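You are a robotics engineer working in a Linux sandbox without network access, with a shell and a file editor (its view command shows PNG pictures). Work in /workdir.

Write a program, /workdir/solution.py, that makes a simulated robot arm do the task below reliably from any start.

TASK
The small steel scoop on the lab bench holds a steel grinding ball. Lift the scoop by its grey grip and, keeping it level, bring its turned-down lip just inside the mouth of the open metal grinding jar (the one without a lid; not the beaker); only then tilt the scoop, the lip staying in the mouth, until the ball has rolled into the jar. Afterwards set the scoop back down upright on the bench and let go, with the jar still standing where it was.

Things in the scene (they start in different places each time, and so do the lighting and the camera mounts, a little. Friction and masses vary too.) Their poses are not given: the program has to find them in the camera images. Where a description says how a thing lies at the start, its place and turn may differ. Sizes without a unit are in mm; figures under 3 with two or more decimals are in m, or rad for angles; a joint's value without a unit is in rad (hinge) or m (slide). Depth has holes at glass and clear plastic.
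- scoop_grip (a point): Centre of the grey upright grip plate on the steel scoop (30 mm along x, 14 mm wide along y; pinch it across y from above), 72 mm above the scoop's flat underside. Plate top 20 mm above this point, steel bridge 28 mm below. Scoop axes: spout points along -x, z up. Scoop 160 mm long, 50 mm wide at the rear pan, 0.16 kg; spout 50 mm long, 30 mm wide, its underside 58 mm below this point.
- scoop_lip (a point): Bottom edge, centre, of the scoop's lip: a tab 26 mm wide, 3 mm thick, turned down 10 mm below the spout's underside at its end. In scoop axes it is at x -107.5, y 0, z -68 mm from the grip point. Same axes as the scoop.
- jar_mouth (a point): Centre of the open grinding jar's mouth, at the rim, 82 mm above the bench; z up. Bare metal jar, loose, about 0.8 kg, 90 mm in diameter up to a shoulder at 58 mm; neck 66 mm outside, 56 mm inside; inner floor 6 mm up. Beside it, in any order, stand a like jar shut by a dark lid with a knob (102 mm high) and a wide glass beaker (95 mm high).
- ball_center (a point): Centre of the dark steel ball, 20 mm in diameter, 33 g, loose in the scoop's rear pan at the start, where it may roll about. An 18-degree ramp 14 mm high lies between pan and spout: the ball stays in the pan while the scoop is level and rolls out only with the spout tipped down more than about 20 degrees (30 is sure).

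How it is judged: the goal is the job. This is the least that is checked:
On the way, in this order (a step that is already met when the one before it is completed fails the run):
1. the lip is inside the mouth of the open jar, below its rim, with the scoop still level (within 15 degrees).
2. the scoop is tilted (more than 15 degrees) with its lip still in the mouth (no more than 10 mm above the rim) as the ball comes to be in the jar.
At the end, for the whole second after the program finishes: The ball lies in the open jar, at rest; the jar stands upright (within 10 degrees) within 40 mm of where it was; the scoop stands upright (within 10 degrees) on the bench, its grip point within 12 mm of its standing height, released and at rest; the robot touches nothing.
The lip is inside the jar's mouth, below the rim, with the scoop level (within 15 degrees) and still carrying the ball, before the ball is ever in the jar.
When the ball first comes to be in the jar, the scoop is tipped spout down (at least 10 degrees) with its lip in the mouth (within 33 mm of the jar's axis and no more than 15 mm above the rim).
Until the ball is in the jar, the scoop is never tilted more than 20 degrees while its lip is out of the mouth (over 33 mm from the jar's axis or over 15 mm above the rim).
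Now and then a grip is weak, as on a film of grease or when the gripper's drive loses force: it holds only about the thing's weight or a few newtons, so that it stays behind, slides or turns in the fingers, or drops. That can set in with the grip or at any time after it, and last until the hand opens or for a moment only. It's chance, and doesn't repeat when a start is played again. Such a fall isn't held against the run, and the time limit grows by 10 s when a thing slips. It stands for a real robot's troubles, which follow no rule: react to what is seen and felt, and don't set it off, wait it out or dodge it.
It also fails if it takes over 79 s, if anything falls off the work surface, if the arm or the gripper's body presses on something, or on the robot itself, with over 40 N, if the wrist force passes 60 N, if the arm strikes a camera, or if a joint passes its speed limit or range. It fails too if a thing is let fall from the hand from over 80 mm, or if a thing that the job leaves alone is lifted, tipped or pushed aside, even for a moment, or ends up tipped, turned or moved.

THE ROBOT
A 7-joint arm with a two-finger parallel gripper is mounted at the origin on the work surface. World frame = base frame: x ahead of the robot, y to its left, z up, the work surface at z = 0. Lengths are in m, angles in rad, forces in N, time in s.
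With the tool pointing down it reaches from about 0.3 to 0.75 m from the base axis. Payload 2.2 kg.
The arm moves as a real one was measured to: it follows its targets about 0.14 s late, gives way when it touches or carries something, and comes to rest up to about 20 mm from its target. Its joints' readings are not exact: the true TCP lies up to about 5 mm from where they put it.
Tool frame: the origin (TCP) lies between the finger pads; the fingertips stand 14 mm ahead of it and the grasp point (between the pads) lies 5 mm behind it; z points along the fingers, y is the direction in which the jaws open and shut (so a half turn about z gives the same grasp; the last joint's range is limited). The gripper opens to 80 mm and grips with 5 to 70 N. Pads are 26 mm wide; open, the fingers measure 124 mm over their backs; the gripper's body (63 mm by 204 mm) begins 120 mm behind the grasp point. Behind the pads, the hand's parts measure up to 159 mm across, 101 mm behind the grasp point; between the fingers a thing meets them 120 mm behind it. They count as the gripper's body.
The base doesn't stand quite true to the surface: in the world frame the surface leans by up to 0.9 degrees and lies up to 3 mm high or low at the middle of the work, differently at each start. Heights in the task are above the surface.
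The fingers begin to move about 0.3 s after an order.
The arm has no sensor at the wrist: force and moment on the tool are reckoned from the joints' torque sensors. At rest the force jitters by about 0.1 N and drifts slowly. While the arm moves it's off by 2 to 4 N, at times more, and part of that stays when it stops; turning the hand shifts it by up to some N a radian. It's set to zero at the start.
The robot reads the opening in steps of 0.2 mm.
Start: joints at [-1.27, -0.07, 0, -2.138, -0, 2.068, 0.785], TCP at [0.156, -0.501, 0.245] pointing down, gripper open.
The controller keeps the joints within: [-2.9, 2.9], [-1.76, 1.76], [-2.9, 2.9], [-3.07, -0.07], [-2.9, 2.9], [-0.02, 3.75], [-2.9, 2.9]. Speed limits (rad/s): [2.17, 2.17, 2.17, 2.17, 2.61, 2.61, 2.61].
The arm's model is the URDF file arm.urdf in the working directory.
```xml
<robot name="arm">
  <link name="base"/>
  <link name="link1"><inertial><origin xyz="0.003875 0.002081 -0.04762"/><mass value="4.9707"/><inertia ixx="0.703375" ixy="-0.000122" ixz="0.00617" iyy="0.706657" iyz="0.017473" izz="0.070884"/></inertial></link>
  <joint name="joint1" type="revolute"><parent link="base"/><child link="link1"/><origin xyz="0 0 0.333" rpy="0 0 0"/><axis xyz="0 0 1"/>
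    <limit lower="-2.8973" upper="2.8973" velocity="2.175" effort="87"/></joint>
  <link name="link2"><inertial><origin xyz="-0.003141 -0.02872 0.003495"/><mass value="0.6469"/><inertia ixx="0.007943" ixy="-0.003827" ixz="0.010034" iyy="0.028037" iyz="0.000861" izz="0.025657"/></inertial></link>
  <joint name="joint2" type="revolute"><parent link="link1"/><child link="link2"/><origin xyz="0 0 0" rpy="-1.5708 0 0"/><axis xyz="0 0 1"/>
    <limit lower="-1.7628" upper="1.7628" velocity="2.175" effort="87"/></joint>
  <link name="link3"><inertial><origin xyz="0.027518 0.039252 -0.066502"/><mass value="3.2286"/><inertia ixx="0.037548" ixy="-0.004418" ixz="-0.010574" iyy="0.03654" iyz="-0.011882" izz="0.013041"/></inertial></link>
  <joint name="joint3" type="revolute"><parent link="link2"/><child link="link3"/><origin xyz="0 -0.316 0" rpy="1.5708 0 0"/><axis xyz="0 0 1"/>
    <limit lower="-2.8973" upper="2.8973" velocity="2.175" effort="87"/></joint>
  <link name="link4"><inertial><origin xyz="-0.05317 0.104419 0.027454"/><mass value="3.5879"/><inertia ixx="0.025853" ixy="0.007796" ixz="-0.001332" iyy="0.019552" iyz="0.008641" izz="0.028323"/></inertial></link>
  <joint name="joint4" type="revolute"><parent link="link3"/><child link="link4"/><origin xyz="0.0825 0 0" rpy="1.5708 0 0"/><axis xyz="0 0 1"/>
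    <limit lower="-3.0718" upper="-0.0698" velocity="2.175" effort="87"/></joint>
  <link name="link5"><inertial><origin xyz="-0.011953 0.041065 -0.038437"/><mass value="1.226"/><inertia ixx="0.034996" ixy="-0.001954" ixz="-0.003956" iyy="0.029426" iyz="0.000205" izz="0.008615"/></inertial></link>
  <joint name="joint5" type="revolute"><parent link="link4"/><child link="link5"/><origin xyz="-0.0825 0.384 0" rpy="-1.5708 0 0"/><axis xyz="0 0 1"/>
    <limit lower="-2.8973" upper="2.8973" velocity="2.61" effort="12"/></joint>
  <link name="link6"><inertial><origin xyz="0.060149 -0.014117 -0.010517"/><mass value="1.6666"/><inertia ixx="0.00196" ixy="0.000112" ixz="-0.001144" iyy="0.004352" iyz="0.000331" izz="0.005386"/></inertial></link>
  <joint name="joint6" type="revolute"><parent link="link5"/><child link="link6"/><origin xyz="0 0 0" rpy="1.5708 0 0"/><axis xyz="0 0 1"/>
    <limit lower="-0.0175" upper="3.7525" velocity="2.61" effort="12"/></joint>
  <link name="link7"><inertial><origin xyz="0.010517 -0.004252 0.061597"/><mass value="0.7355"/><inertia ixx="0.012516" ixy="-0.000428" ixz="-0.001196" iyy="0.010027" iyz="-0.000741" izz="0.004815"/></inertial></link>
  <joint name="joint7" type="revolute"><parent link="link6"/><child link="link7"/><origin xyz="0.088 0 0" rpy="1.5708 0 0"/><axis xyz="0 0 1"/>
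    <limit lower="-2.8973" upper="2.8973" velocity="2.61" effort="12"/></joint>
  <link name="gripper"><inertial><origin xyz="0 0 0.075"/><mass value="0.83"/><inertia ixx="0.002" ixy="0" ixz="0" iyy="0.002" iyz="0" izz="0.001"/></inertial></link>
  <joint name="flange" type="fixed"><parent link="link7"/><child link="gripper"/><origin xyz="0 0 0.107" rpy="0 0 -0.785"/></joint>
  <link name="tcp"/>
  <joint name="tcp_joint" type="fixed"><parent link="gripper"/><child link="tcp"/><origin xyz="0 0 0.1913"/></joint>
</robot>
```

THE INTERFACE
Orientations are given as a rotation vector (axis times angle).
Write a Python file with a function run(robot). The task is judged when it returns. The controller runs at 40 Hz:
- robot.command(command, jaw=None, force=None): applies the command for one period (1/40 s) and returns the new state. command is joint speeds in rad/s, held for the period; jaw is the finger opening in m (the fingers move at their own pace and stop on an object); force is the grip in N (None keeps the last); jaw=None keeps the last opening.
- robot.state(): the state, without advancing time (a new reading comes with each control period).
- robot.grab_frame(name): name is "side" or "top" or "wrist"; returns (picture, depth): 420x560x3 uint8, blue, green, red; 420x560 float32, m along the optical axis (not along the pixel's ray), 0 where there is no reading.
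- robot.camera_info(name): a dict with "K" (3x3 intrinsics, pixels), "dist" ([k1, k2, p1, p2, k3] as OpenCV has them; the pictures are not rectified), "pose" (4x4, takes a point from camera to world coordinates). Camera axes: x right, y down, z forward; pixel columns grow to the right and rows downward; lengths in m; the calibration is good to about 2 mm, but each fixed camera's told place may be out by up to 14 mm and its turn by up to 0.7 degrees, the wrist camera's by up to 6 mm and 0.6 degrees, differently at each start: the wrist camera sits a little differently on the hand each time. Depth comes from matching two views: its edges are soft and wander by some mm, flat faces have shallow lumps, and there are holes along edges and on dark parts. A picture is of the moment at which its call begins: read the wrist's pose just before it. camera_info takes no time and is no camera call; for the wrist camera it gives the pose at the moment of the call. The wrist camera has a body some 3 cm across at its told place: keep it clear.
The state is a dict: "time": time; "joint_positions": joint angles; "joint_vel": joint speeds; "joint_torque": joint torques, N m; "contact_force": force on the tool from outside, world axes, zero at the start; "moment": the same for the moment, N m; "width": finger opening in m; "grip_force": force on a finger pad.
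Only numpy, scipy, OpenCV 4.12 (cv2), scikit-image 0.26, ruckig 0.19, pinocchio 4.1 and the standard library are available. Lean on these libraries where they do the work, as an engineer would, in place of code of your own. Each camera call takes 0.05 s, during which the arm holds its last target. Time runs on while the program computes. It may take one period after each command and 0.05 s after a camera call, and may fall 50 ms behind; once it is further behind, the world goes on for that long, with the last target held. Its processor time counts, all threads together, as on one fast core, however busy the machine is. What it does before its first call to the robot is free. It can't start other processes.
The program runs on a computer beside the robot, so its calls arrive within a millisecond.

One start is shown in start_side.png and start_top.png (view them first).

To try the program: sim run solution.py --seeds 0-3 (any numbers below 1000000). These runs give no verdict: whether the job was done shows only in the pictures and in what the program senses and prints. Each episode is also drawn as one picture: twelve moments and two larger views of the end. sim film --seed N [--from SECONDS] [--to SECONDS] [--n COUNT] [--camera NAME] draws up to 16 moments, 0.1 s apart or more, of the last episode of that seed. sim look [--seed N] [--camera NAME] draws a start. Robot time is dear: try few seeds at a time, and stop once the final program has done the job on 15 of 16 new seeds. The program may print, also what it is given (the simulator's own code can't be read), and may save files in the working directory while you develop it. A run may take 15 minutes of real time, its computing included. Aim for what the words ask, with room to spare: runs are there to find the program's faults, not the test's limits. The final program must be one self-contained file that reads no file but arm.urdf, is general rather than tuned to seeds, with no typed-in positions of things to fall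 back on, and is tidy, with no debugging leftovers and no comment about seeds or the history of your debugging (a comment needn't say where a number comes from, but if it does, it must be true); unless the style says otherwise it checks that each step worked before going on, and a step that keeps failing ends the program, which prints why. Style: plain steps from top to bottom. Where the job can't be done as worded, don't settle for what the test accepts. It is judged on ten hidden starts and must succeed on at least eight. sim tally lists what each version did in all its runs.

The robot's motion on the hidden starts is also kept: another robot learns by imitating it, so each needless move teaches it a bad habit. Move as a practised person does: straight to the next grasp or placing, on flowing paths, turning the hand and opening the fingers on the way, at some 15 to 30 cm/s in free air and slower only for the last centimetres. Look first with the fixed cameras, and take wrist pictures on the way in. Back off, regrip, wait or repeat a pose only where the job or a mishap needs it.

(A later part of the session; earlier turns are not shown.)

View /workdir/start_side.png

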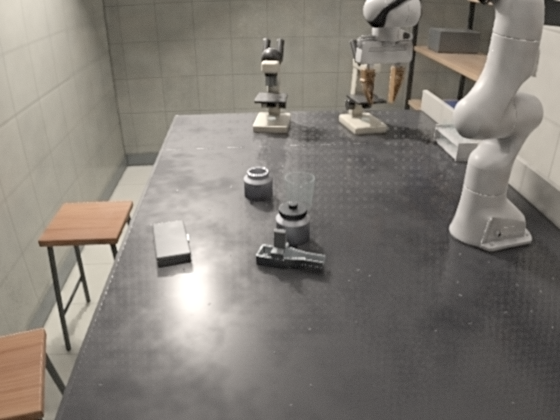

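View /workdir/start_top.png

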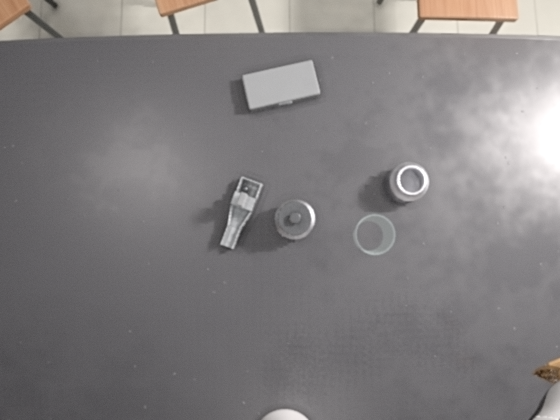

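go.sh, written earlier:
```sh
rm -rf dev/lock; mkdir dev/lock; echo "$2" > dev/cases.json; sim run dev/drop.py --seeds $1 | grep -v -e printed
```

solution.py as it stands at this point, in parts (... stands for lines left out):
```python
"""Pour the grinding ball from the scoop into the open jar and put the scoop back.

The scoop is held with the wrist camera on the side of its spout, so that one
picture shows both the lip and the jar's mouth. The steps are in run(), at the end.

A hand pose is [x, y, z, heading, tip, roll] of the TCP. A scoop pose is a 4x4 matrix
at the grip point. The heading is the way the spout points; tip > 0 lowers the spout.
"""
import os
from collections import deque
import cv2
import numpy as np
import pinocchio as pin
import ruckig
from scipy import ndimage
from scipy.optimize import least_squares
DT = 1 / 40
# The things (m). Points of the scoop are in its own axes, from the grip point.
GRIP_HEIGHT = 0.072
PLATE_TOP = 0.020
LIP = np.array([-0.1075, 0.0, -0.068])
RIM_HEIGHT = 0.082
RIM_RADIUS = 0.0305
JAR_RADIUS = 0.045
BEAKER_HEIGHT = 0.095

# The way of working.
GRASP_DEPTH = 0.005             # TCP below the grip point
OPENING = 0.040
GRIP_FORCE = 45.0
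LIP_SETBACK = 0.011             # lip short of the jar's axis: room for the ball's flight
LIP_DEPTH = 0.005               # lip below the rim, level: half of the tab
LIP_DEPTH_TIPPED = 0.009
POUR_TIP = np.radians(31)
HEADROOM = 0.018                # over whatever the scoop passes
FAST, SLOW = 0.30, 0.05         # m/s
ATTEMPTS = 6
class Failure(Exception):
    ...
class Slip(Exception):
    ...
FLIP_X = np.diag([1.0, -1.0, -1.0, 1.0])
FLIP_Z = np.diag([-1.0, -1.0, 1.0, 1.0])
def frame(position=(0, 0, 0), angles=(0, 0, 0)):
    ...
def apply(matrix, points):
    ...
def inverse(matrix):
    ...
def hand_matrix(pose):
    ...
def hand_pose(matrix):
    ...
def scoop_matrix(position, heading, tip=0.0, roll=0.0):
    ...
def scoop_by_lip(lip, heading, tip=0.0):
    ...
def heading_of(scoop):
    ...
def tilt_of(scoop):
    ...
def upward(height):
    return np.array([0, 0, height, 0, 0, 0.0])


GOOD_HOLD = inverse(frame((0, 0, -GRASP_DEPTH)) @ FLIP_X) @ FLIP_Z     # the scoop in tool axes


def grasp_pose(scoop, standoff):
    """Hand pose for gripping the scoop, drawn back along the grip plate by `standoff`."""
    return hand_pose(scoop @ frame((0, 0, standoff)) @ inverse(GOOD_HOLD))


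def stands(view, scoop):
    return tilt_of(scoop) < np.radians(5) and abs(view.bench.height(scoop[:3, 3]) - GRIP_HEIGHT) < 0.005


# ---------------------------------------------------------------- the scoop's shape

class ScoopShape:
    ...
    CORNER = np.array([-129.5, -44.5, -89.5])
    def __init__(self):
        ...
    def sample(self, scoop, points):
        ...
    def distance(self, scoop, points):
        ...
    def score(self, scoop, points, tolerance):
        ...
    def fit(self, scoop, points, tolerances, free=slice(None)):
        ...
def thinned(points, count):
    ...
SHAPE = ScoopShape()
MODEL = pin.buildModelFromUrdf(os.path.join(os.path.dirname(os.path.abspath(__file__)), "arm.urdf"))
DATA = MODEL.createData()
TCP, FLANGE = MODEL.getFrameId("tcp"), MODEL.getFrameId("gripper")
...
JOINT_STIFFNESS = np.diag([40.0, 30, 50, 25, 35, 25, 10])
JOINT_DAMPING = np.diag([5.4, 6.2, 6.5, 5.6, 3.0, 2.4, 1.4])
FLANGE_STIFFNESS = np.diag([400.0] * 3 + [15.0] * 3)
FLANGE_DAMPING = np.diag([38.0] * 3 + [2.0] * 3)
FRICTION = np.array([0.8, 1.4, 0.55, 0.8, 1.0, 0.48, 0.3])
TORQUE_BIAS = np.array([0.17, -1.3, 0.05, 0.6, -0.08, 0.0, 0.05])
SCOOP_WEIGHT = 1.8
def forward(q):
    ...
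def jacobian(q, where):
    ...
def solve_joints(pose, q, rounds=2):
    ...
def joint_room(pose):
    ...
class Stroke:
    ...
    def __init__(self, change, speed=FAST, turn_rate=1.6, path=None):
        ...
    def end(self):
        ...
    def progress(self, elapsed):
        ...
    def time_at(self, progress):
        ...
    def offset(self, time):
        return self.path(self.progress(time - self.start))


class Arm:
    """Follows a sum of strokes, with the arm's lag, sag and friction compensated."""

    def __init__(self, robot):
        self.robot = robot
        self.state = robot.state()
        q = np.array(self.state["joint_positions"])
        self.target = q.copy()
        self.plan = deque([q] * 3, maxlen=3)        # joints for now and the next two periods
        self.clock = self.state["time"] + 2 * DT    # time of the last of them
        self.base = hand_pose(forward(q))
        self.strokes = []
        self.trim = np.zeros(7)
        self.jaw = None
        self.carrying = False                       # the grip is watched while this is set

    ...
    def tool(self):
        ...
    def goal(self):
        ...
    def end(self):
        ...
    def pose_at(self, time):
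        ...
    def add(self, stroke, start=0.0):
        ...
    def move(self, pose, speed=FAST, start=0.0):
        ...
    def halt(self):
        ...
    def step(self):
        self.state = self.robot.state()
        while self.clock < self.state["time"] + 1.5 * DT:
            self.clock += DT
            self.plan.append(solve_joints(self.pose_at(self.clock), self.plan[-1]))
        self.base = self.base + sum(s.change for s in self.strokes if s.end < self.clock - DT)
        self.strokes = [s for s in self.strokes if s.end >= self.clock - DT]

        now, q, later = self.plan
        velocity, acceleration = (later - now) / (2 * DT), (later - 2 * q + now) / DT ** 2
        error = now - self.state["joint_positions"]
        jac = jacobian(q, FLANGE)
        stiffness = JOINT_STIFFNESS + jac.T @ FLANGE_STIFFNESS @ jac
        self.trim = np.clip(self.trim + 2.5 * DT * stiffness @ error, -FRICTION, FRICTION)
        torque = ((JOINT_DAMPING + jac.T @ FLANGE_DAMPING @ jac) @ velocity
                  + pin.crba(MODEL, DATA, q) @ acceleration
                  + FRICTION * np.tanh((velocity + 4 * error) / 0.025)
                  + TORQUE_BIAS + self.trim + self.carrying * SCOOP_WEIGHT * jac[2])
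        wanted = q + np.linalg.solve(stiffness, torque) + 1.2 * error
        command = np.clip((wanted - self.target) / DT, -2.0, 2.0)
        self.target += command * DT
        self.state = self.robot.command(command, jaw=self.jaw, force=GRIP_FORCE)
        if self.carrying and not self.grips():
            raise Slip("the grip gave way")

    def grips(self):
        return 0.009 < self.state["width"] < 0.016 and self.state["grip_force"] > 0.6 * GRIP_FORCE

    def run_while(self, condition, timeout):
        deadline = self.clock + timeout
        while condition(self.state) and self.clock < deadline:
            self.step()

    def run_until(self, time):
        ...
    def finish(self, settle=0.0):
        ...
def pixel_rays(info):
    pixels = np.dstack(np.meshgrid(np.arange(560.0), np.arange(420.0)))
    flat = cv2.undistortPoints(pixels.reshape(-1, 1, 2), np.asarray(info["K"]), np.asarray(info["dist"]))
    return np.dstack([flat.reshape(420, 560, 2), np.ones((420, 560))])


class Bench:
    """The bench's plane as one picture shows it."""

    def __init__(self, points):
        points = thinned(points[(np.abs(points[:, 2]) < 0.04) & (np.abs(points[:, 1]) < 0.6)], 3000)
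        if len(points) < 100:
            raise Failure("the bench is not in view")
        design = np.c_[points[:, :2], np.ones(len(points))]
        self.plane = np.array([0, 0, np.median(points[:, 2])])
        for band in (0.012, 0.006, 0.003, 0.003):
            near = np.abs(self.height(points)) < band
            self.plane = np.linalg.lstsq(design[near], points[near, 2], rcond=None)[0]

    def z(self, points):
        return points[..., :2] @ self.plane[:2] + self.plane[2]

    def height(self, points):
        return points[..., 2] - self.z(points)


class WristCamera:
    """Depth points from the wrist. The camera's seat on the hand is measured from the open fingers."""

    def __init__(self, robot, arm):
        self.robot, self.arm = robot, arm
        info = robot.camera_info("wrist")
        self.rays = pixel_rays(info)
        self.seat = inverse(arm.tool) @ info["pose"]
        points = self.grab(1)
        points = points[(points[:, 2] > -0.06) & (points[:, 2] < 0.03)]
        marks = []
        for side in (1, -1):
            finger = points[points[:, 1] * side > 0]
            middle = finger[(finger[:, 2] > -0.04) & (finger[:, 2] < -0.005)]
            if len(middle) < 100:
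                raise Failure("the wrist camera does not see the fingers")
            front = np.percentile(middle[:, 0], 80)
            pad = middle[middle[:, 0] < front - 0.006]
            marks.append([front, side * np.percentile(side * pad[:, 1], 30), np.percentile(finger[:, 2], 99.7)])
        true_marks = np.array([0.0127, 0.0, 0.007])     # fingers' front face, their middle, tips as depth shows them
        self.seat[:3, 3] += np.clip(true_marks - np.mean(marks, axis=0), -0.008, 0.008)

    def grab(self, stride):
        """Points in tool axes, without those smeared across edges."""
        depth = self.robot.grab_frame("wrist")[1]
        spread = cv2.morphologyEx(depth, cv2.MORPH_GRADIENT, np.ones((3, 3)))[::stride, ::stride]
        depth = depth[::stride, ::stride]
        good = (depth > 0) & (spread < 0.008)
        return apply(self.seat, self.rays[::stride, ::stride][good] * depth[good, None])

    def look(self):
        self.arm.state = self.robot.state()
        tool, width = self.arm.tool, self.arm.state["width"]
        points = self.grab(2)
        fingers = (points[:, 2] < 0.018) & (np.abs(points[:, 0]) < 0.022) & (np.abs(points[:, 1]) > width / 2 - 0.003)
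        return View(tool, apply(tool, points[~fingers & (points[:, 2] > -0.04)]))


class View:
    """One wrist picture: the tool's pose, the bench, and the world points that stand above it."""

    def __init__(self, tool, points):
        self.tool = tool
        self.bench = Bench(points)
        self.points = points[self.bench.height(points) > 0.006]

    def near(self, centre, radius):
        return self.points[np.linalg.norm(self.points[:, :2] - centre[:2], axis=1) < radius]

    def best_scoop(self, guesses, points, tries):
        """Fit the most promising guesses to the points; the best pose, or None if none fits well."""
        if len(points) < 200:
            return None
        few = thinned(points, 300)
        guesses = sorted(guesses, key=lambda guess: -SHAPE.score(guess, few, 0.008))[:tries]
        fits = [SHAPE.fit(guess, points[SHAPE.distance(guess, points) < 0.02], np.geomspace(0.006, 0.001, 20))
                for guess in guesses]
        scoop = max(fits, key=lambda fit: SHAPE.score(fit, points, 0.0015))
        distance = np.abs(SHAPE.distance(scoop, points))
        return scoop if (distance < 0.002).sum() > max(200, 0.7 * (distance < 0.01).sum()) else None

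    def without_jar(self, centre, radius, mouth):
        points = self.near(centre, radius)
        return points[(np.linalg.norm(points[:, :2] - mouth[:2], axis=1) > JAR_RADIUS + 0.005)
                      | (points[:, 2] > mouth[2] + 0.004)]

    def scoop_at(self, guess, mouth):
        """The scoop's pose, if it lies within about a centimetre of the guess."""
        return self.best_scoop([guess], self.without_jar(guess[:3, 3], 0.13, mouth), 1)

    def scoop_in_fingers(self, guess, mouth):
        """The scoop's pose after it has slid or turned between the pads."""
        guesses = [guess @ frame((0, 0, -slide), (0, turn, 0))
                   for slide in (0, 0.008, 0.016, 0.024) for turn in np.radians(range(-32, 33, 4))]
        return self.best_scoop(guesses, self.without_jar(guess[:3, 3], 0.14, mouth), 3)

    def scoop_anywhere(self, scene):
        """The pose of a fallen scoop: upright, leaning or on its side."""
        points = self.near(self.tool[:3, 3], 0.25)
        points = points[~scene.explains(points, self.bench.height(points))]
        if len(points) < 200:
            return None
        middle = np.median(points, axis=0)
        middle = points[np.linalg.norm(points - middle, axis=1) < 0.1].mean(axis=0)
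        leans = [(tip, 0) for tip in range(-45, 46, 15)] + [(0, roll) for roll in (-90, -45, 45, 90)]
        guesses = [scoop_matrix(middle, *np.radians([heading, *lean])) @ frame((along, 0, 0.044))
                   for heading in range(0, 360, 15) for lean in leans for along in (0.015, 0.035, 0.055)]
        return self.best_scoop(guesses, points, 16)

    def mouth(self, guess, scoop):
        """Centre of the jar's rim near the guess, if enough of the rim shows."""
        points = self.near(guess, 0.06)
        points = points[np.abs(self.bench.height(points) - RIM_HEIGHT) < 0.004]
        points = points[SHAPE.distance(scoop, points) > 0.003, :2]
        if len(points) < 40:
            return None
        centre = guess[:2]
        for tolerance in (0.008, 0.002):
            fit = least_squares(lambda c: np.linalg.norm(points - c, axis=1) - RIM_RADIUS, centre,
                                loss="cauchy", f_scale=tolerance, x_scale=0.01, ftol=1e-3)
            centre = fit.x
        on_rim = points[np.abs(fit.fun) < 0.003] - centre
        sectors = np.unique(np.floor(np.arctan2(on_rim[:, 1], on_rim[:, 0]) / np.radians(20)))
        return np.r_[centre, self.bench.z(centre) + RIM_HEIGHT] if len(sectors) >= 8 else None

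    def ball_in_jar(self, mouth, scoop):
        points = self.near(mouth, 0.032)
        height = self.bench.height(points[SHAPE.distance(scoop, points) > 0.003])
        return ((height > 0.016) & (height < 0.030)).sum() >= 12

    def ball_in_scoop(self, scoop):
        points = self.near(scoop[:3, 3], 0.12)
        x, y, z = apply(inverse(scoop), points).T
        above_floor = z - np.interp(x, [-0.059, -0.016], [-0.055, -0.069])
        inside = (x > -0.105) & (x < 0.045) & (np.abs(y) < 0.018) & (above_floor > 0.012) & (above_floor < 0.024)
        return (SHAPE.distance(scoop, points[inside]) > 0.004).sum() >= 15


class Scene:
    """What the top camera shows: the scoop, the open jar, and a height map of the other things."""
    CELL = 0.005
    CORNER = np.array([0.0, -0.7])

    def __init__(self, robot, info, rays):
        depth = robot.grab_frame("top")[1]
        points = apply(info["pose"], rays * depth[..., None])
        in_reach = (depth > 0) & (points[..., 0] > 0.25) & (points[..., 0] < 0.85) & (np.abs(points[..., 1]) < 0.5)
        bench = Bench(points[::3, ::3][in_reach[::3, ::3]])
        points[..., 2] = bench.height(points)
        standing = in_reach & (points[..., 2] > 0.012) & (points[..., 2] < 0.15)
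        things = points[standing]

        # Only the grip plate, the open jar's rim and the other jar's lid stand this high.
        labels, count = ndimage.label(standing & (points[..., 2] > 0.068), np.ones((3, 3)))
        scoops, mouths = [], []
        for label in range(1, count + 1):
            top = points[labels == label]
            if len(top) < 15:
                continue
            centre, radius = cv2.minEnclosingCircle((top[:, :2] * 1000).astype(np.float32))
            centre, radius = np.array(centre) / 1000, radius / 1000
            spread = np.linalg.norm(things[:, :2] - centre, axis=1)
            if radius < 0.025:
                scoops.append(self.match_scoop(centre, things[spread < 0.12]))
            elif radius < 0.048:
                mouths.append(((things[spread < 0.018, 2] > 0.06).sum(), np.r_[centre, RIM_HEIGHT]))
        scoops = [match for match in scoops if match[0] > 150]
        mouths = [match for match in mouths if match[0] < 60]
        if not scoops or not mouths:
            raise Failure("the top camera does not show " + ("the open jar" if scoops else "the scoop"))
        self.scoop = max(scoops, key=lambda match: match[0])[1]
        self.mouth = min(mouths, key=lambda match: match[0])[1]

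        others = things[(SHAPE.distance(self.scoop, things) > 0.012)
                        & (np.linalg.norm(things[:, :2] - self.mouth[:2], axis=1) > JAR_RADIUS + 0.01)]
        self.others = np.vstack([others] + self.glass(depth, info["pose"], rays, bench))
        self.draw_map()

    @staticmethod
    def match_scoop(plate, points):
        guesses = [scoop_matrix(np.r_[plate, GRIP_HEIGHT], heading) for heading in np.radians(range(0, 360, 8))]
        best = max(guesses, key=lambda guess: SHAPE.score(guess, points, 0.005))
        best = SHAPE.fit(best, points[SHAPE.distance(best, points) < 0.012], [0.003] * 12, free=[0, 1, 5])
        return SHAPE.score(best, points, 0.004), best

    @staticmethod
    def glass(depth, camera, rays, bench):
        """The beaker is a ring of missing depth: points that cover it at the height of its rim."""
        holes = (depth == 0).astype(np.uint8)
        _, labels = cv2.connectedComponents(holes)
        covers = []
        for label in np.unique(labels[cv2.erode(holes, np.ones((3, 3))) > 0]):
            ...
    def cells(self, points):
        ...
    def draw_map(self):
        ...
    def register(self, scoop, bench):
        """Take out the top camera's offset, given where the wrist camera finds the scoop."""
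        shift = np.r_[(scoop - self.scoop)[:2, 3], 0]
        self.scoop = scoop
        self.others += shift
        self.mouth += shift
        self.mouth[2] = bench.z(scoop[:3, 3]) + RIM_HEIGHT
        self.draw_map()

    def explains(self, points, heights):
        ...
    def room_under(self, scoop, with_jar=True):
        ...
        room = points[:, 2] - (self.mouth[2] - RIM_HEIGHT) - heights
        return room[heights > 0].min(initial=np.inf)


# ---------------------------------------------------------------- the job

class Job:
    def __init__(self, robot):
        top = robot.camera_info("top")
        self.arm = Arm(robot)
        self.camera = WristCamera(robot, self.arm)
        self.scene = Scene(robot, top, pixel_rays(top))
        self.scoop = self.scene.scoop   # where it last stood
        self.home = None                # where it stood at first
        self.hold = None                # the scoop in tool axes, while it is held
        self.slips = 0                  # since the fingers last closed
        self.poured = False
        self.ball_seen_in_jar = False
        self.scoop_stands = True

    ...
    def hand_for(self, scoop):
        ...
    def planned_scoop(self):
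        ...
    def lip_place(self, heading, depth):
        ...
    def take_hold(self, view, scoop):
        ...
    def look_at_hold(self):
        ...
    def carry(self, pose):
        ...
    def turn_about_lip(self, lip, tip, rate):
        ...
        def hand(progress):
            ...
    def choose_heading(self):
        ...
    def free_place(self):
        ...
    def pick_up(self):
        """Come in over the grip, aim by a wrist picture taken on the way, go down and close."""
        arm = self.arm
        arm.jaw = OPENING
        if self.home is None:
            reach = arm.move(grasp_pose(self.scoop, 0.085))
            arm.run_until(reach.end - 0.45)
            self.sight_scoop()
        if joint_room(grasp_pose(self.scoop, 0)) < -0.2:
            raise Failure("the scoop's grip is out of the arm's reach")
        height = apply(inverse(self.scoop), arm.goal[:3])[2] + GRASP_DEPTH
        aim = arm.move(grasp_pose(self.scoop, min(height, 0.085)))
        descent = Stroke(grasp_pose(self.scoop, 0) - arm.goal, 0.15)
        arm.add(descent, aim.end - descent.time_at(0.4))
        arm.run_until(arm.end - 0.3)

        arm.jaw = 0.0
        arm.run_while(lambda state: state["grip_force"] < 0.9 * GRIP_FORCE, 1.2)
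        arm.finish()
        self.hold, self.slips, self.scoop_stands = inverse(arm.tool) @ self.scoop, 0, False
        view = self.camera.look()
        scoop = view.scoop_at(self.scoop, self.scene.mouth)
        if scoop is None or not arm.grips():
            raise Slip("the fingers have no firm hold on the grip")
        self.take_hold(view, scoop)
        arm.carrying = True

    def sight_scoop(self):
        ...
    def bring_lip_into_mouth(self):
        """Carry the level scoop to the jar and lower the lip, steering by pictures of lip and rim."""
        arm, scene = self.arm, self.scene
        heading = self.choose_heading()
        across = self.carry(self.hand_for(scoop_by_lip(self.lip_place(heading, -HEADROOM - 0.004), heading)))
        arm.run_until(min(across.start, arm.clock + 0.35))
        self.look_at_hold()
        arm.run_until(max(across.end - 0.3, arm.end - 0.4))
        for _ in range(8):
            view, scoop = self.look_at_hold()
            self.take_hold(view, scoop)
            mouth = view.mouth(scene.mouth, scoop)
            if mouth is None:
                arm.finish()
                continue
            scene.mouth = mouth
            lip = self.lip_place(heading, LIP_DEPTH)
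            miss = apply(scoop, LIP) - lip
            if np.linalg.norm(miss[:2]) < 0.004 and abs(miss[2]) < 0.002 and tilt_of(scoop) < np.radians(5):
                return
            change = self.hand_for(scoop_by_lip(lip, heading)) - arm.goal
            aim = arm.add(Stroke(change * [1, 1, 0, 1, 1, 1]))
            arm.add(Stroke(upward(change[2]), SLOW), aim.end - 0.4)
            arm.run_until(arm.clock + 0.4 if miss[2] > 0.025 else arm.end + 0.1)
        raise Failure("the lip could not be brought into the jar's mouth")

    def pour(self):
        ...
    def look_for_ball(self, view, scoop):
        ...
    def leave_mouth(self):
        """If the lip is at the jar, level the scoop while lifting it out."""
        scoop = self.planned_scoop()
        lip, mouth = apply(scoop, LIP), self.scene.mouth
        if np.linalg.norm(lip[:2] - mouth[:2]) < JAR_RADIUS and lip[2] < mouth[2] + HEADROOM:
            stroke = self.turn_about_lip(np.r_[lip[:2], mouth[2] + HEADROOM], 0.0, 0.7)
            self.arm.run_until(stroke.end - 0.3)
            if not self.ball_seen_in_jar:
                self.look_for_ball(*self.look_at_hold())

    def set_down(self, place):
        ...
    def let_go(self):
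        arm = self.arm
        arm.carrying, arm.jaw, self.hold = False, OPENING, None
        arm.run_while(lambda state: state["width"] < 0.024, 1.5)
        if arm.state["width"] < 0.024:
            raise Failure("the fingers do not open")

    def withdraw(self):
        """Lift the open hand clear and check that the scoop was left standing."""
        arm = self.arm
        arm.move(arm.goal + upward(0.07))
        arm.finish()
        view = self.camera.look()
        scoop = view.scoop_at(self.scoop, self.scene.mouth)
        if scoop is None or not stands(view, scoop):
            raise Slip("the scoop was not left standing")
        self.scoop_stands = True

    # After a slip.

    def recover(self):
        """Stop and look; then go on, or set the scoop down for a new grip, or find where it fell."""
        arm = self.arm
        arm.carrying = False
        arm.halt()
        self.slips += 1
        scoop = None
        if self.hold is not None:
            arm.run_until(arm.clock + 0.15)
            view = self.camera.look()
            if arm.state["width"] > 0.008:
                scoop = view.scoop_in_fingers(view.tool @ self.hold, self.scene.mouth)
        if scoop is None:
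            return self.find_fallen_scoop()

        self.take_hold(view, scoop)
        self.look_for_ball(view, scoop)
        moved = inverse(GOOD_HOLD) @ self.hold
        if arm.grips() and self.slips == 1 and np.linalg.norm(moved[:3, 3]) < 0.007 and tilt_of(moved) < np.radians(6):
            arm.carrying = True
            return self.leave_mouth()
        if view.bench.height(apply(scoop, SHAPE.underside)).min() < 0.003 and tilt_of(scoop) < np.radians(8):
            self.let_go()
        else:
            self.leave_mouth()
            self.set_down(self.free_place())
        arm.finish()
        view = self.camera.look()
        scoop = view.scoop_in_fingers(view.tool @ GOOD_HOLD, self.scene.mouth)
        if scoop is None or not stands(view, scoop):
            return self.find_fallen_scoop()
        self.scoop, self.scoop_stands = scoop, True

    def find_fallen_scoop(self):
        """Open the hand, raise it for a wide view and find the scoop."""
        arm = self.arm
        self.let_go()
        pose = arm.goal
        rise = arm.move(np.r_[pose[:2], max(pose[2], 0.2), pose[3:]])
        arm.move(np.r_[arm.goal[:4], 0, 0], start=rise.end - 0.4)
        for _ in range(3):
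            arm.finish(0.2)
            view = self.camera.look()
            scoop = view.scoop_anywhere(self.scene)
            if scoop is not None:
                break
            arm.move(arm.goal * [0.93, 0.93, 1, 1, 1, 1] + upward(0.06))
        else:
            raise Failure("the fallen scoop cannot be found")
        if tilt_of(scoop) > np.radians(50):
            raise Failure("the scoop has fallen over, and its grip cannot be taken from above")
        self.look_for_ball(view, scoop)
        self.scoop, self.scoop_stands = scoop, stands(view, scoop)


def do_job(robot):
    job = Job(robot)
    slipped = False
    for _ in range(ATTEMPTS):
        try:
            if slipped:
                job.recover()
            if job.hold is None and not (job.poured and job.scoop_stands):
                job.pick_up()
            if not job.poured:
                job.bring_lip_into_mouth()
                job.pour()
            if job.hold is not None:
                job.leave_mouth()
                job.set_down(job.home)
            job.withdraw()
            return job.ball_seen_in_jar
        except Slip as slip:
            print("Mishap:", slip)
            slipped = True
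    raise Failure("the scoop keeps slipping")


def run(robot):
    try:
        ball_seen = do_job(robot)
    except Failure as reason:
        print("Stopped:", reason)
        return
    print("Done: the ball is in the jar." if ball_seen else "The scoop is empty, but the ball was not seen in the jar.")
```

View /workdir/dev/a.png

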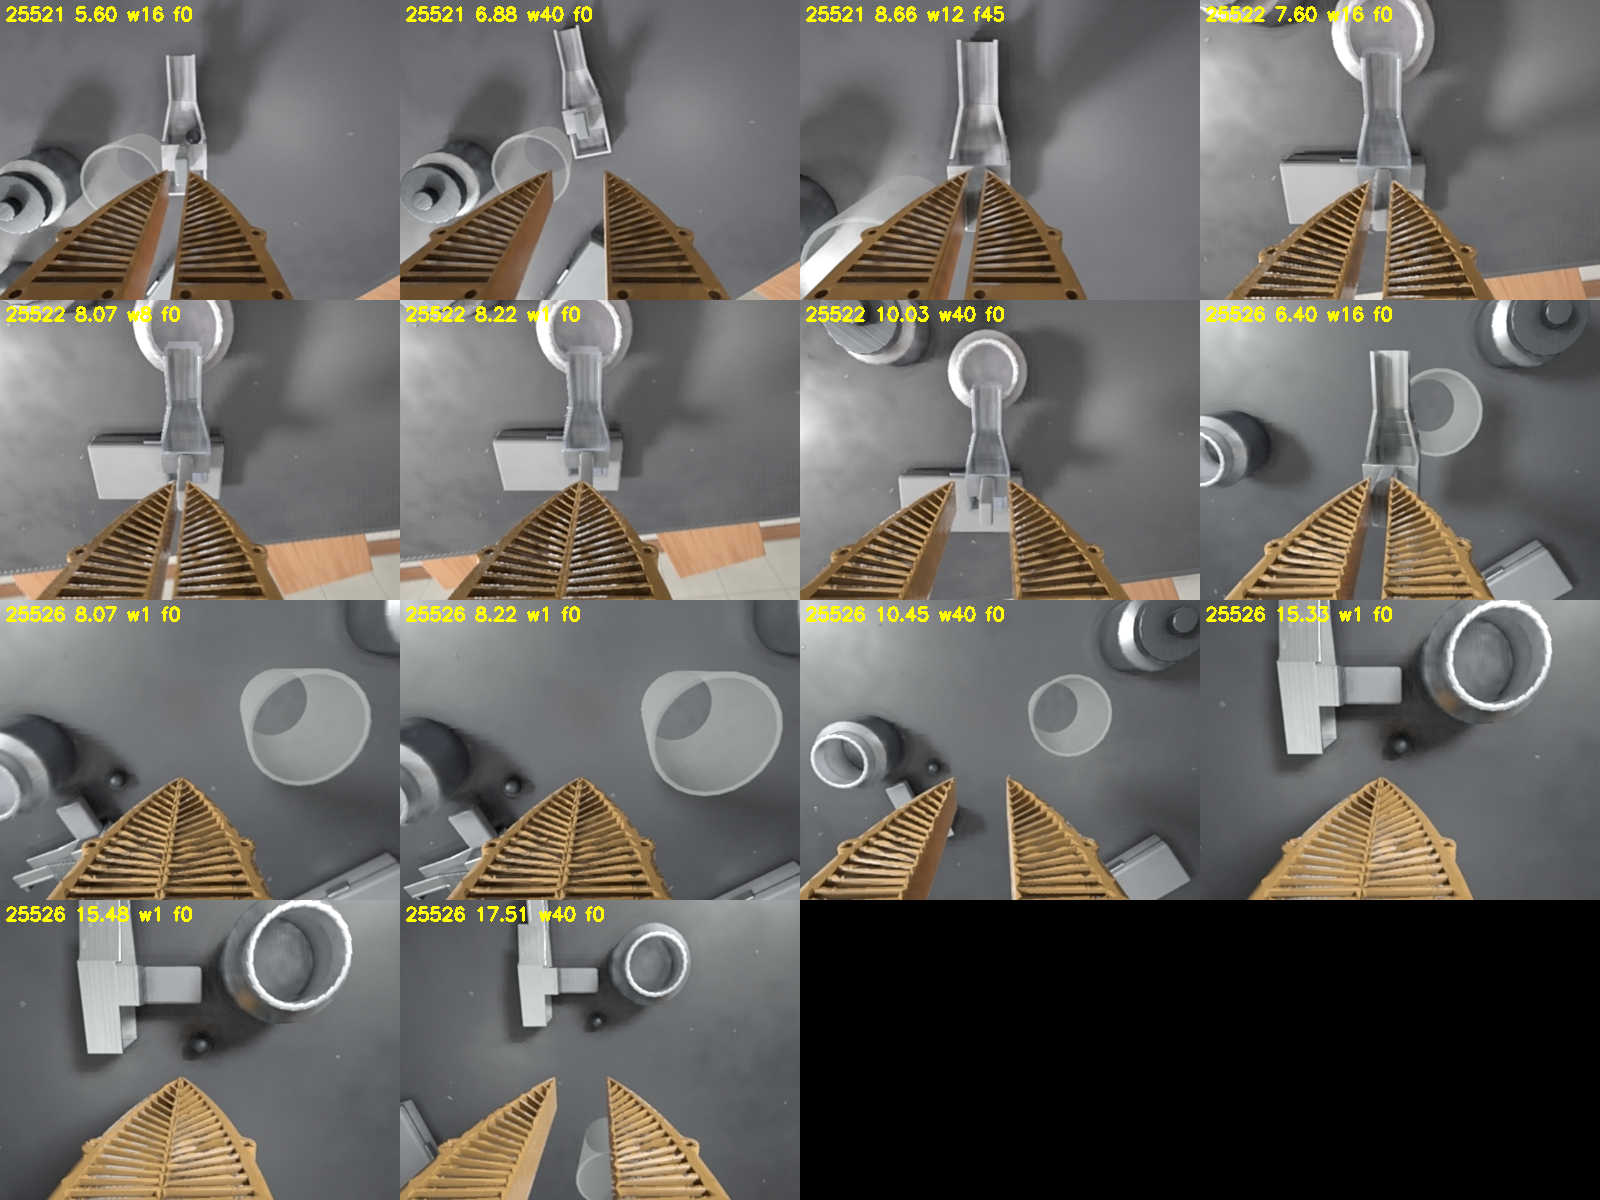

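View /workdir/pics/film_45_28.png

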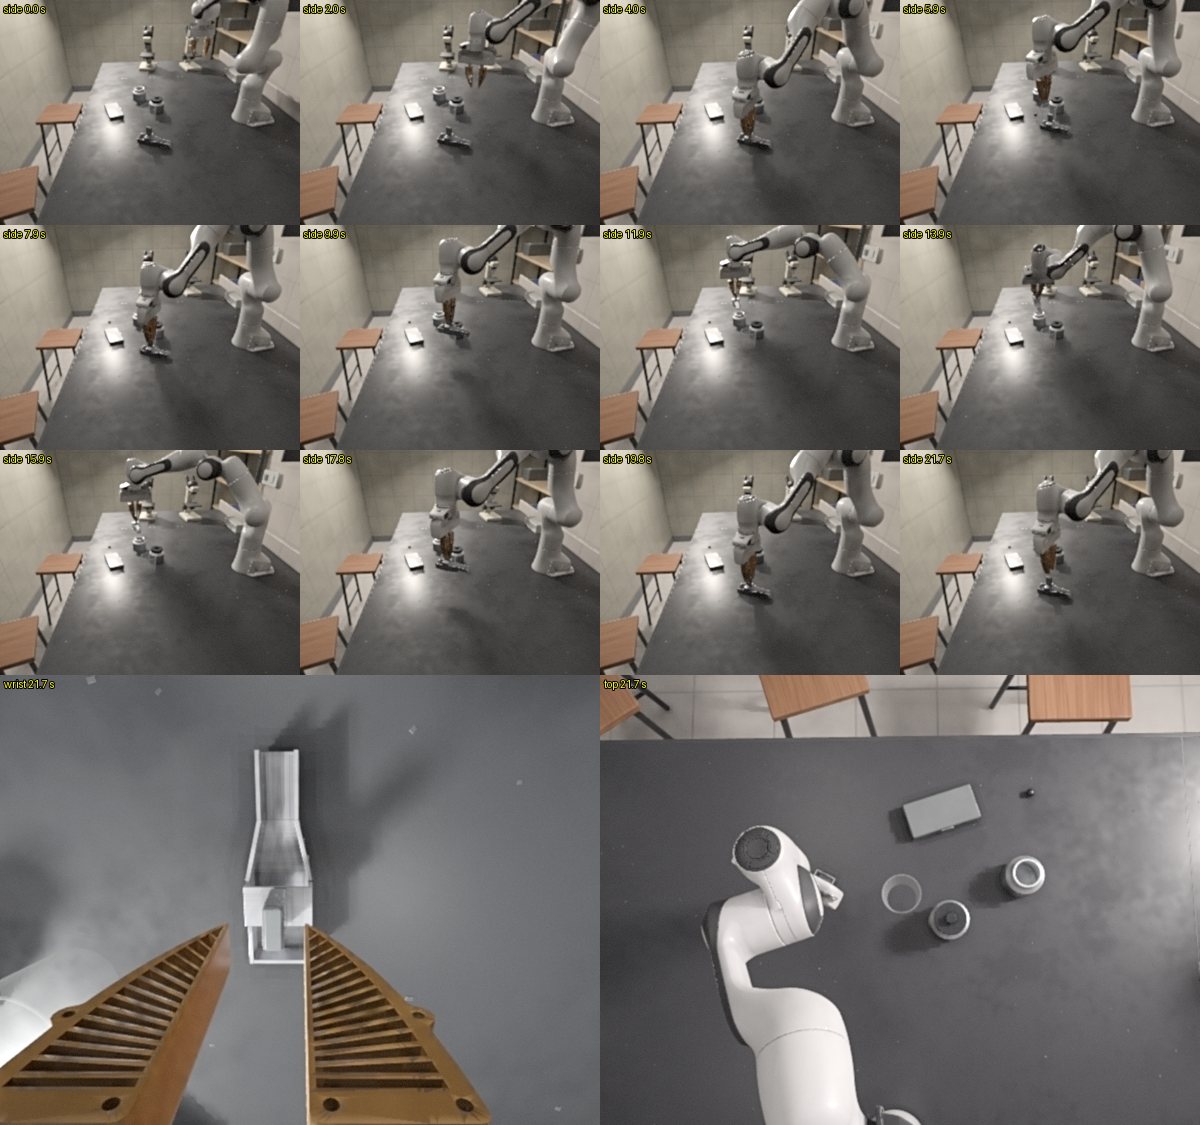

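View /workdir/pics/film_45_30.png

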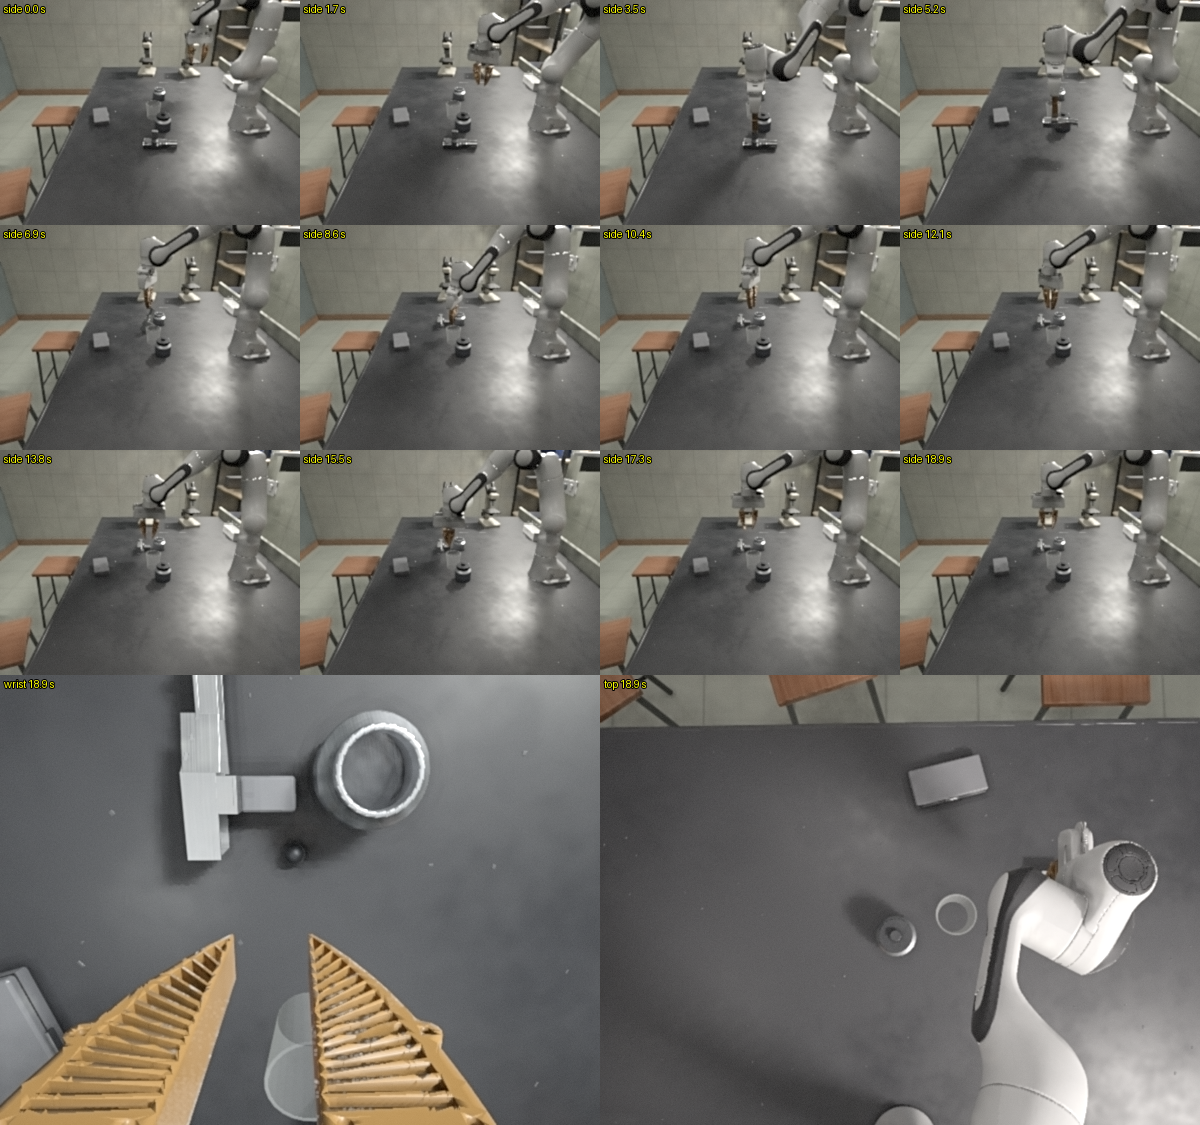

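```bash
cd /workdir; cat > dev/edit.py <<'E'
s=open('solution.py').read()
def rep(a,b):
    global s
    assert s.count(a)==1,a
    s=s.replace(a,b)
def between(a,b,new):
    global s
    i=s.index(a);j=s.index(b,i) if b else len(s);s=s[:i]+new+s[j:]
rep('The steps are in run(), at the end.','The steps are in do_job(), at the end.')
rep('BEAKER_HEIGHT = 0.095\n','BEAKER_HEIGHT = 0.095\nBALL_RADIUS = 0.010\n')
between('def grasp_pose','def stands','''def grasp_pose(scoop, standoff):
    """Hand pose `standoff` above the grasp. A leaning scoop is taken with an upright hand, a little higher."""
    pose = hand_pose(scoop @ inverse(GOOD_HOLD))
    return pose * [1, 1, 1, 1, 0, 1] + upward(standoff + 0.015 * abs(pose[4]))


''')
# arm: grip watching
rep('''        self.carrying = False                       # the grip is watched while this is set
''','''        self.watch = None                           # a test of the grip that must hold at every period
''')
rep('self.carrying * SCOOP_WEIGHT * jac[2]','(self.watch is not None) * SCOOP_WEIGHT * jac[2]')
between('        if self.carrying and','    def run_while','''        if self.watch and not self.watch():
            raise Slip("the grip gave way")

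    def touches(self):
        """The grip plate is between the pads."""
        return 0.009 < self.state["width"] < 0.016 and self.state["grip_force"] > 0.5

    def grips(self):
        return self.touches() and self.state["grip_force"] > 0.6 * GRIP_FORCE

''')
between('    def scoop_anywhere','    def mouth(','''    def strays(self, scene):
        """Points that belong to none of the things that stay put."""
        points = self.near(self.tool[:3, 3], 0.3)
        return points[~scene.explains(points, self.bench.height(points))]

    def scoop_anywhere(self, scene):
        """The pose of a fallen scoop, upright, leaning or on its side, if grip and body are both in view."""
        points = self.strays(scene)
        if len(points) < 200:
            return None
        middle = np.median(points, axis=0)
        leans = [(tip, 0) for tip in range(-45, 46, 15)] + [(0, roll) for roll in (-90, -45, 45, 90)]
        guesses = [scoop_matrix(middle, *np.radians([heading, *lean])) @ frame((along, 0, 0.044))
                   for heading in range(0, 360, 15) for lean in leans for along in (0.005, 0.03, 0.055)]
        scoop = self.best_scoop(guesses, points, 16)
        if scoop is None:
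            return None
        local, distance, _ = SHAPE.sample(scoop, points)
        fitting = local[np.abs(distance) < 0.002]
        whole = np.ptp(fitting[:, 0]) > 0.08 and (fitting[:, 2] > 0).sum() > 20
        return scoop if whole and len(fitting) > 0.7 * (distance < 0.025).sum() else None

    def ball(self, guess, scoop):
        """Centre of a ball that lies on the bench near the guess."""
        points = self.near(guess, 0.035)
        height = self.bench.height(points)
        cap = points[(height > 0.013) & (height < 0.023) & (SHAPE.distance(scoop, points) > 0.005)]
        if len(cap) < 15:
            return None
        top = np.median(cap, axis=0)
        start = np.r_[top[:2], self.bench.z(top) + BALL_RADIUS]
        fit = least_squares(lambda xy: np.linalg.norm(cap - np.r_[xy, start[2]], axis=1) - BALL_RADIUS, start[:2],
                            loss="cauchy", f_scale=0.002, x_scale=0.01, ftol=1e-3)
        return np.r_[fit.x, start[2]] if np.median(np.abs(fit.fun)) < 0.002 else None

''')
between('    def __init__(self, robot, info, rays)','        standing = in_reach','''    def __init__(self, robot):
        self.robot = robot
        info = robot.camera_info("top")
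        self.camera, self.rays = info["pose"], pixel_rays(info)
        self.shift = np.zeros(3)
        depth, points, in_reach, bench = self.grab()
''')
rep('self.glass(depth, info["pose"], rays, bench))','self.glass(depth, self.camera, self.rays, bench))')
rep('''    @staticmethod
    def match_scoop''','''    def grab(self):
        """Depth, points as x, y and height above the bench, which of them lie in the work area, and the bench."""
        depth = self.robot.grab_frame("top")[1]
        points = apply(self.camera, self.rays * depth[..., None])
        in_reach = (depth > 0) & (points[..., 0] > 0.2) & (points[..., 0] < 0.85) & (np.abs(points[..., 1]) < 0.55)
        bench = Bench(points[::3, ::3][in_reach[::3, ::3]])
        points[..., 2] = bench.height(points)
        return depth, points + self.shift, in_reach, bench

    def loose_ball(self, scoop):
        """Take a new picture: the place of a ball on the bench, or None."""
        _, points, in_reach, _ = self.grab()
        labels, _ = ndimage.label(in_reach & (points[..., 2] > 0.011), np.ones((3, 3)))
        sizes = np.bincount(labels.ravel())
        for label in np.flatnonzero((sizes > 20) & (sizes < 120)):
            blob = points[labels == label]
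            centre = np.r_[blob[:, :2].mean(axis=0), scoop[2, 3] - GRIP_HEIGHT + BALL_RADIUS]
            if (0.016 < blob[:, 2].max() < 0.029 and np.ptp(blob[:, :2], axis=0).max() < 0.028
                    and np.linalg.norm(centre[:2] - self.mouth[:2]) > JAR_RADIUS
                    and self.heights[self.cells(centre)] == 0 and SHAPE.distance(scoop, centre[None])[0] > 0.012):
                return centre
        return None

    @staticmethod
    def match_scoop''')
between('        shift = np.r_[(scoop','        self.mouth[2] =','''        self.shift = np.r_[(scoop - self.scoop)[:2, 3], 0]
        self.others += self.shift
        self.mouth += self.shift
''')
rep('''        top = robot.camera_info("top")
        self.arm''','''        self.arm''')
rep('Scene(robot, top, pixel_rays(top))','Scene(robot)')
rep('''        if self.home is None:
            reach = arm.move(grasp_pose(self.scoop, 0.085))
            arm.run_until(reach.end - 0.45)
            self.sight_scoop()
        if joint_room(grasp_pose(self.scoop, 0)) < -0.2:
            raise Failure("the scoop's grip is out of the arm's reach")
        height = apply(inverse(self.scoop), arm.goal[:3])[2] + GRASP_DEPTH
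''','''        if joint_room(grasp_pose(self.scoop, 0)) < 0:
            raise Failure("the scoop's grip is out of the arm's reach")
        if self.home is None:
            reach = arm.move(grasp_pose(self.scoop, 0.085))
            arm.run_until(reach.end - 0.45)
            self.sight_scoop()
        height = arm.goal[2] - grasp_pose(self.scoop, 0)[2]
''')
rep('''        self.take_hold(view, scoop)
        arm.carrying = True

''','''        self.take_hold(view, scoop)
        arm.watch = arm.grips

''')
rep('''        self.look_at_hold()
        arm.run_until(max(across.end - 0.3''','''        self.look_at_hold()
        if across.duration > 1.3:
            arm.run_until(across.start + 0.5)
            self.look_at_hold()
        arm.run_until(max(across.end - 0.3''')
rep('''            if not self.ball_seen_in_jar:
                self.look_for_ball(*self.look_at_hold())
''','''            self.look_for_ball(*self.look_at_hold())
''')
rep('arm.carrying, arm.jaw, self.hold = False, OPENING, None','arm.watch, arm.jaw, self.hold = None, OPENING, None')
rep('''        arm.move(arm.goal + upward(0.07))
        arm.finish()
''','''        arm.move(arm.goal + upward(max(0, self.scoop[2, 3] + 0.065 - arm.goal[2])))
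        arm.finish()
''')
between('    def recover','def run(robot)','''    def recover(self):
        """Stop and look. Go on if the hold is still good; otherwise get the scoop standing on the bench."""
        arm = self.arm
        arm.watch = None
        arm.halt()
        self.slips += 1
        scoop = None
        if self.hold is not None:
            arm.run_until(arm.clock + 0.1)
            view = self.camera.look()
            if arm.touches():
                scoop = view.scoop_in_fingers(view.tool @ self.hold, self.scene.mouth)

        if scoop is not None:
            self.take_hold(view, scoop)
            self.look_for_ball(view, scoop)
            moved = inverse(GOOD_HOLD) @ self.hold
            well_seated = np.linalg.norm(moved[:3, 3]) < 0.008 and tilt_of(moved) < np.radians(6)
            if self.slips == 1 and well_seated and arm.grips():
                arm.watch = arm.grips
                self.leave_mouth()
                return
            if view.bench.height(apply(scoop, SHAPE.underside)).min() > 0.003 or tilt_of(scoop) > np.radians(8):
                arm.watch = arm.touches
                self.leave_mouth()
                self.set_down(self.free_place())

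        self.let_go()
        self.find_scoop()
        if not self.scoop_stands:
            self.pick_up()
            self.leave_mouth()
            self.set_down(self.free_place())
            self.find_scoop()

    def find_scoop(self):
        """Find the released scoop: between the open fingers, or else from higher up."""
        arm = self.arm
        arm.finish()
        view = self.camera.look()
        scoop = view.scoop_in_fingers(view.tool @ GOOD_HOLD, self.scene.mouth)
        if scoop is None or not stands(view, scoop):
            rise = arm.move(arm.goal + upward(max(0, 0.2 - arm.goal[2])))
            arm.move(arm.goal * [1, 1, 1, 1, 0, 0], start=rise.end - 0.4)
            for _ in range(4):
                arm.finish(0.1)
                view = self.camera.look()
                scoop = view.scoop_anywhere(self.scene)
                if scoop is not None:
                    break
                pose, strays = arm.goal + upward(0.04), view.strays(self.scene)
                if len(strays) > 50:
                    pose[:2] = np.median(strays[:, :2], axis=0) - 0.07 * view.tool[:2, 0]
                pose[:2] *= min(1, 0.68 / np.linalg.norm(pose[:2]))
                arm.move(pose)
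            else:
                raise Failure("the fallen scoop cannot be found")
        if tilt_of(scoop) > np.radians(50):
            raise Failure("the scoop has fallen over, and its grip cannot be taken from above")
        self.look_for_ball(view, scoop)
        self.scoop, self.scoop_stands = scoop, stands(view, scoop)

    def ball_grasp(self, ball):
        """A hand pose at a loose ball that the arm can reach, with room for the fingers."""
        now = self.arm.goal[3]
        for tip in (0, 0.4):
            poses = [hand_pose(hand_matrix(np.r_[ball + [0, 0, 0.007], heading, tip, 0]))
                     for heading in now + np.radians(range(0, 360, 15))]
            for pose in sorted(poses, key=lambda pose: abs(pose[3] - now)):
                fingers = apply(hand_matrix(pose), [[0, 0.018, 0], [0, -0.018, 0]])
                if (joint_room(pose) > 0.05 and not self.scene.explains(fingers, 0.01).any()
                        and np.linalg.norm(fingers[:, :2] - self.scene.mouth[:2], axis=1).min() > JAR_RADIUS + 0.02
                        and SHAPE.distance(self.scoop, fingers).min() > 0.018):
                    return pose
        raise Failure("the spilled ball lies where the hand cannot take it")

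    def return_spilled_ball(self):
        """If the ball lies on the bench, put it back in the standing scoop. Tells whether it did."""
        arm = self.arm
        ball = self.scene.loose_ball(self.scoop)
        if ball is None:
            return False
        for _ in range(3):
            arm.jaw = OPENING
            arm.run_until(self.hop(self.ball_grasp(ball) + upward(0.11)).end)
            ball = self.camera.look().ball(ball, self.scoop)
            if ball is None:
                break
            aim = arm.move(self.ball_grasp(ball) + upward(0.11))
            arm.move(arm.goal - upward(0.11), 0.15, aim.end - 0.4)
            arm.run_until(arm.end - 0.2)
            arm.jaw = 0.0
            arm.run_while(lambda state: state["grip_force"] < 0.9 * GRIP_FORCE, 1.2)
            if arm.state["width"] < 0.012:
                continue
            over_ramp = hand_pose(self.scoop @ frame((-0.04, 0, -0.027)) @ inverse(GOOD_HOLD)) + upward(GRASP_DEPTH)
            self.hop(over_ramp)
            arm.finish()
            if arm.state["width"] < 0.012:
                break
            arm.jaw = 0.03
            arm.run_while(lambda state: state["width"] < 0.027, 1.5)
            arm.run_until(arm.move(arm.goal + upward(0.09)).end - 0.3)
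            self.poured = False
            return True
        raise Failure("the spilled ball could not be put back in the scoop")

    def hop(self, pose):
        """Plan a move without the scoop, above everything on the bench. Returns the last stroke."""
        arm = self.arm
        top = max(0.15, arm.goal[2])
        up = arm.move(arm.goal + upward(top - arm.goal[2]))
        across = arm.move(np.r_[pose[:2], top, pose[3:]], start=up.end - 0.3)
        return arm.move(pose, 0.2, across.end - 0.25)


def do_job(robot):
    job = Job(robot)
    slipped = False
    for _ in range(ATTEMPTS):
        try:
            if slipped:
                job.recover()
                slipped = False
                if job.hold is None and not job.ball_seen_in_jar:
                    job.return_spilled_ball()

            if not job.poured:
                if job.hold is None:
                    job.pick_up()
                job.bring_lip_into_mouth()
                job.pour()
                job.leave_mouth()
            if job.hold is not None:
                job.set_down(job.home)
            job.withdraw()

            if job.ball_seen_in_jar or not job.return_spilled_ball():
                return job.ball_seen_in_jar
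        except Slip as slip:
            print("Mishap:", slip)
            slipped = True
    raise Failure("too many mishaps")


''')
open('solution.py','w').write(s)
E
python3 dev/edit.py; sed -i 's/find_fallen_scoop/find_scoop return_spilled_ball/; s/p.pics\[:28\]/p.pics[:32]/' dev/wrap.py
sh dev/go.sh 28 '[["pick_up",0.55,0.5,0.016]]' & sleep 8; wait
sh dev/go.sh 29-32 '[["bring",-0.0,0.5,0.016],["bring",0.6,0.5,0.016],["pour",0,0.5,0.016],["pick_up",0.7,0.5,0.016]]'
```

```text
seed 28: ran (23.79 s, 0.17 s of it while the program computed)
  peaks (forces smoothed over 0.04 s; joint_speed as a share of its limit): {'wrist_N': 3.39, 'joint_speed': 0.51}
    case ['pick_up', 0.55, 0.5, 0.016]
    inject 4.95
    [5.28] Mishap: the grip gave way
    [8.62] Mishap: the grip gave way
    [11.19] Mishap: the grip gave way
    [22.44] Done: the ball is in the jar.
    <pick_up 4.4> <let_go 5.8> <find_scoop 6.7> <recover 6.7> <return_spilled_ball 6.8> <pick_up 8.5> <let_go 9.2> <find_scoop 9.3> <recover 9.3> <return_spilled_ball 9.4> <pick_up 10.2> <recover 11.3> 14.3:r10z7.5t0 14.8:r11z-6.0t0 <bring_lip_into_mouth 14.8> 16.4:r10z-8.4t31 <pour 16.4> 17.3:r10z14.8t4 <let_go 21.4> <set_down 21.4> <withdraw 22.4>
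    log 31301_8396
seed 28 drawn, picture: /workdir/pics/film_46_28.png
1 run
seed 29: ran (16.18 s, 0.13 s of it while the program computed)
  peaks (forces smoothed over 0.04 s; joint_speed as a share of its limit): {'wrist_N': 3.59, 'joint_speed': 0.54}
    case ['bring', -0.0, 0.5, 0.016]
    inject 7.12
    [7.45] Mishap: the grip gave way
    [13.23] Mishap: the scoop has moved in the fingers
    [14.88] Stopped: the scoop does not come down on the bench
    <pick_up 4.4> 6.3:r8z21.7t0 7.1:r11z-5.5t0 <bring_lip_into_mouth 7.1> <let_go 8.0> <find_scoop 9.5> <pick_up 10.9> 11.4:r9z12.7t4
    log 502_8518
seed 30: ran (29.64 s, 0.14 s of it while the program computed)
  peaks (forces smoothed over 0.04 s; joint_speed as a share of its limit): {'wrist_N': 3.02, 'joint_speed': 0.69}
    case ['bring', 0.6, 0.5, 0.016]
    inject 8.88
    [9.20] Mishap: the grip gave way
    [28.28] The scoop is empty, but the ball was not seen in the jar.
    <pick_up 4.4> 7.9:r10z3.4t0 8.3:r11z-5.0t0 <bring_lip_into_mouth 8.3> <let_go 9.8> <find_scoop 11.3> <pick_up 13.0> 13.9:r11z16.3t4 <let_go 16.3> <set_down 16.3> <find_scoop 16.4> <recover 16.4> <return_spilled_ball 16.5> <pick_up 18.0> 19.8:r11z9.3t0 20.3:r11z-5.6t0 <bring_lip_into_mouth 20.3> 21.8:r9z-8.5t31 22.0:r11z-7.8t31 22.1:r11z-8.0t31 <pour 22.1> 23.0:r11z14.7t4 <let_go 27.2> <set_down 27.2> <withdraw 28.2> <return_spilled_ball 28.3>
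    log 506_8576
seed 31: ran (17.99 s, 0.12 s of it while the program computed)
  peaks (forces smoothed over 0.04 s; joint_speed as a share of its limit): {'wrist_N': 3.45, 'joint_speed': 0.64}
    case ['pour', 0, 0.5, 0.016]
    inject 8.38
    [8.70] Mishap: the grip gave way
    [16.69] Done: the ball is in the jar.
    <pick_up 4.5> 6.2:r11z14.6t1 6.8:r11z-5.4t0 <bring_lip_into_mouth 6.8> 8.4:r9z-8.3t31 <pour 8.4> <let_go 9.3> <find_scoop 10.7> <pick_up 12.4> 13.2:r17z15.9t4 <let_go 15.6> <set_down 15.6> <find_scoop 15.7> <recover 15.7> <withdraw 16.7>
    log 509_8501
seed 32: ran (19.82 s, 0.09 s of it while the program computed)
  peaks (forces smoothed over 0.04 s; joint_speed as a share of its limit): {'wrist_N': 3.9, 'joint_speed': 0.51}
    case ['pick_up', 0.7, 0.5, 0.016]
    inject 5.38
    [5.70] Mishap: the grip gave way
    [18.52] Done: the ball is in the jar.
    <pick_up 4.7> <let_go 6.3> <find_scoop 7.3> <recover 7.3> <return_spilled_ball 7.4> <pick_up 9.0> 10.8:r4z21.1t0 11.2:r11z9.3t0 11.7:r11z-5.4t0 <bring_lip_into_mouth 11.7> 13.3:r10z-8.4t31 <pour 13.3> 14.2:r11z14.6t4 <let_go 17.5> <set_down 17.5> <withdraw 18.5>
    log 510_8527
seed 29 drawn, picture: /workdir/pics/film_50_29.png
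seed 30 drawn, picture: /workdir/pics/film_50_30.png
seed 31 drawn, picture: /workdir/pics/film_50_31.png
seed 32 drawn, picture: /workdir/pics/film_50_32.png
4 run
```

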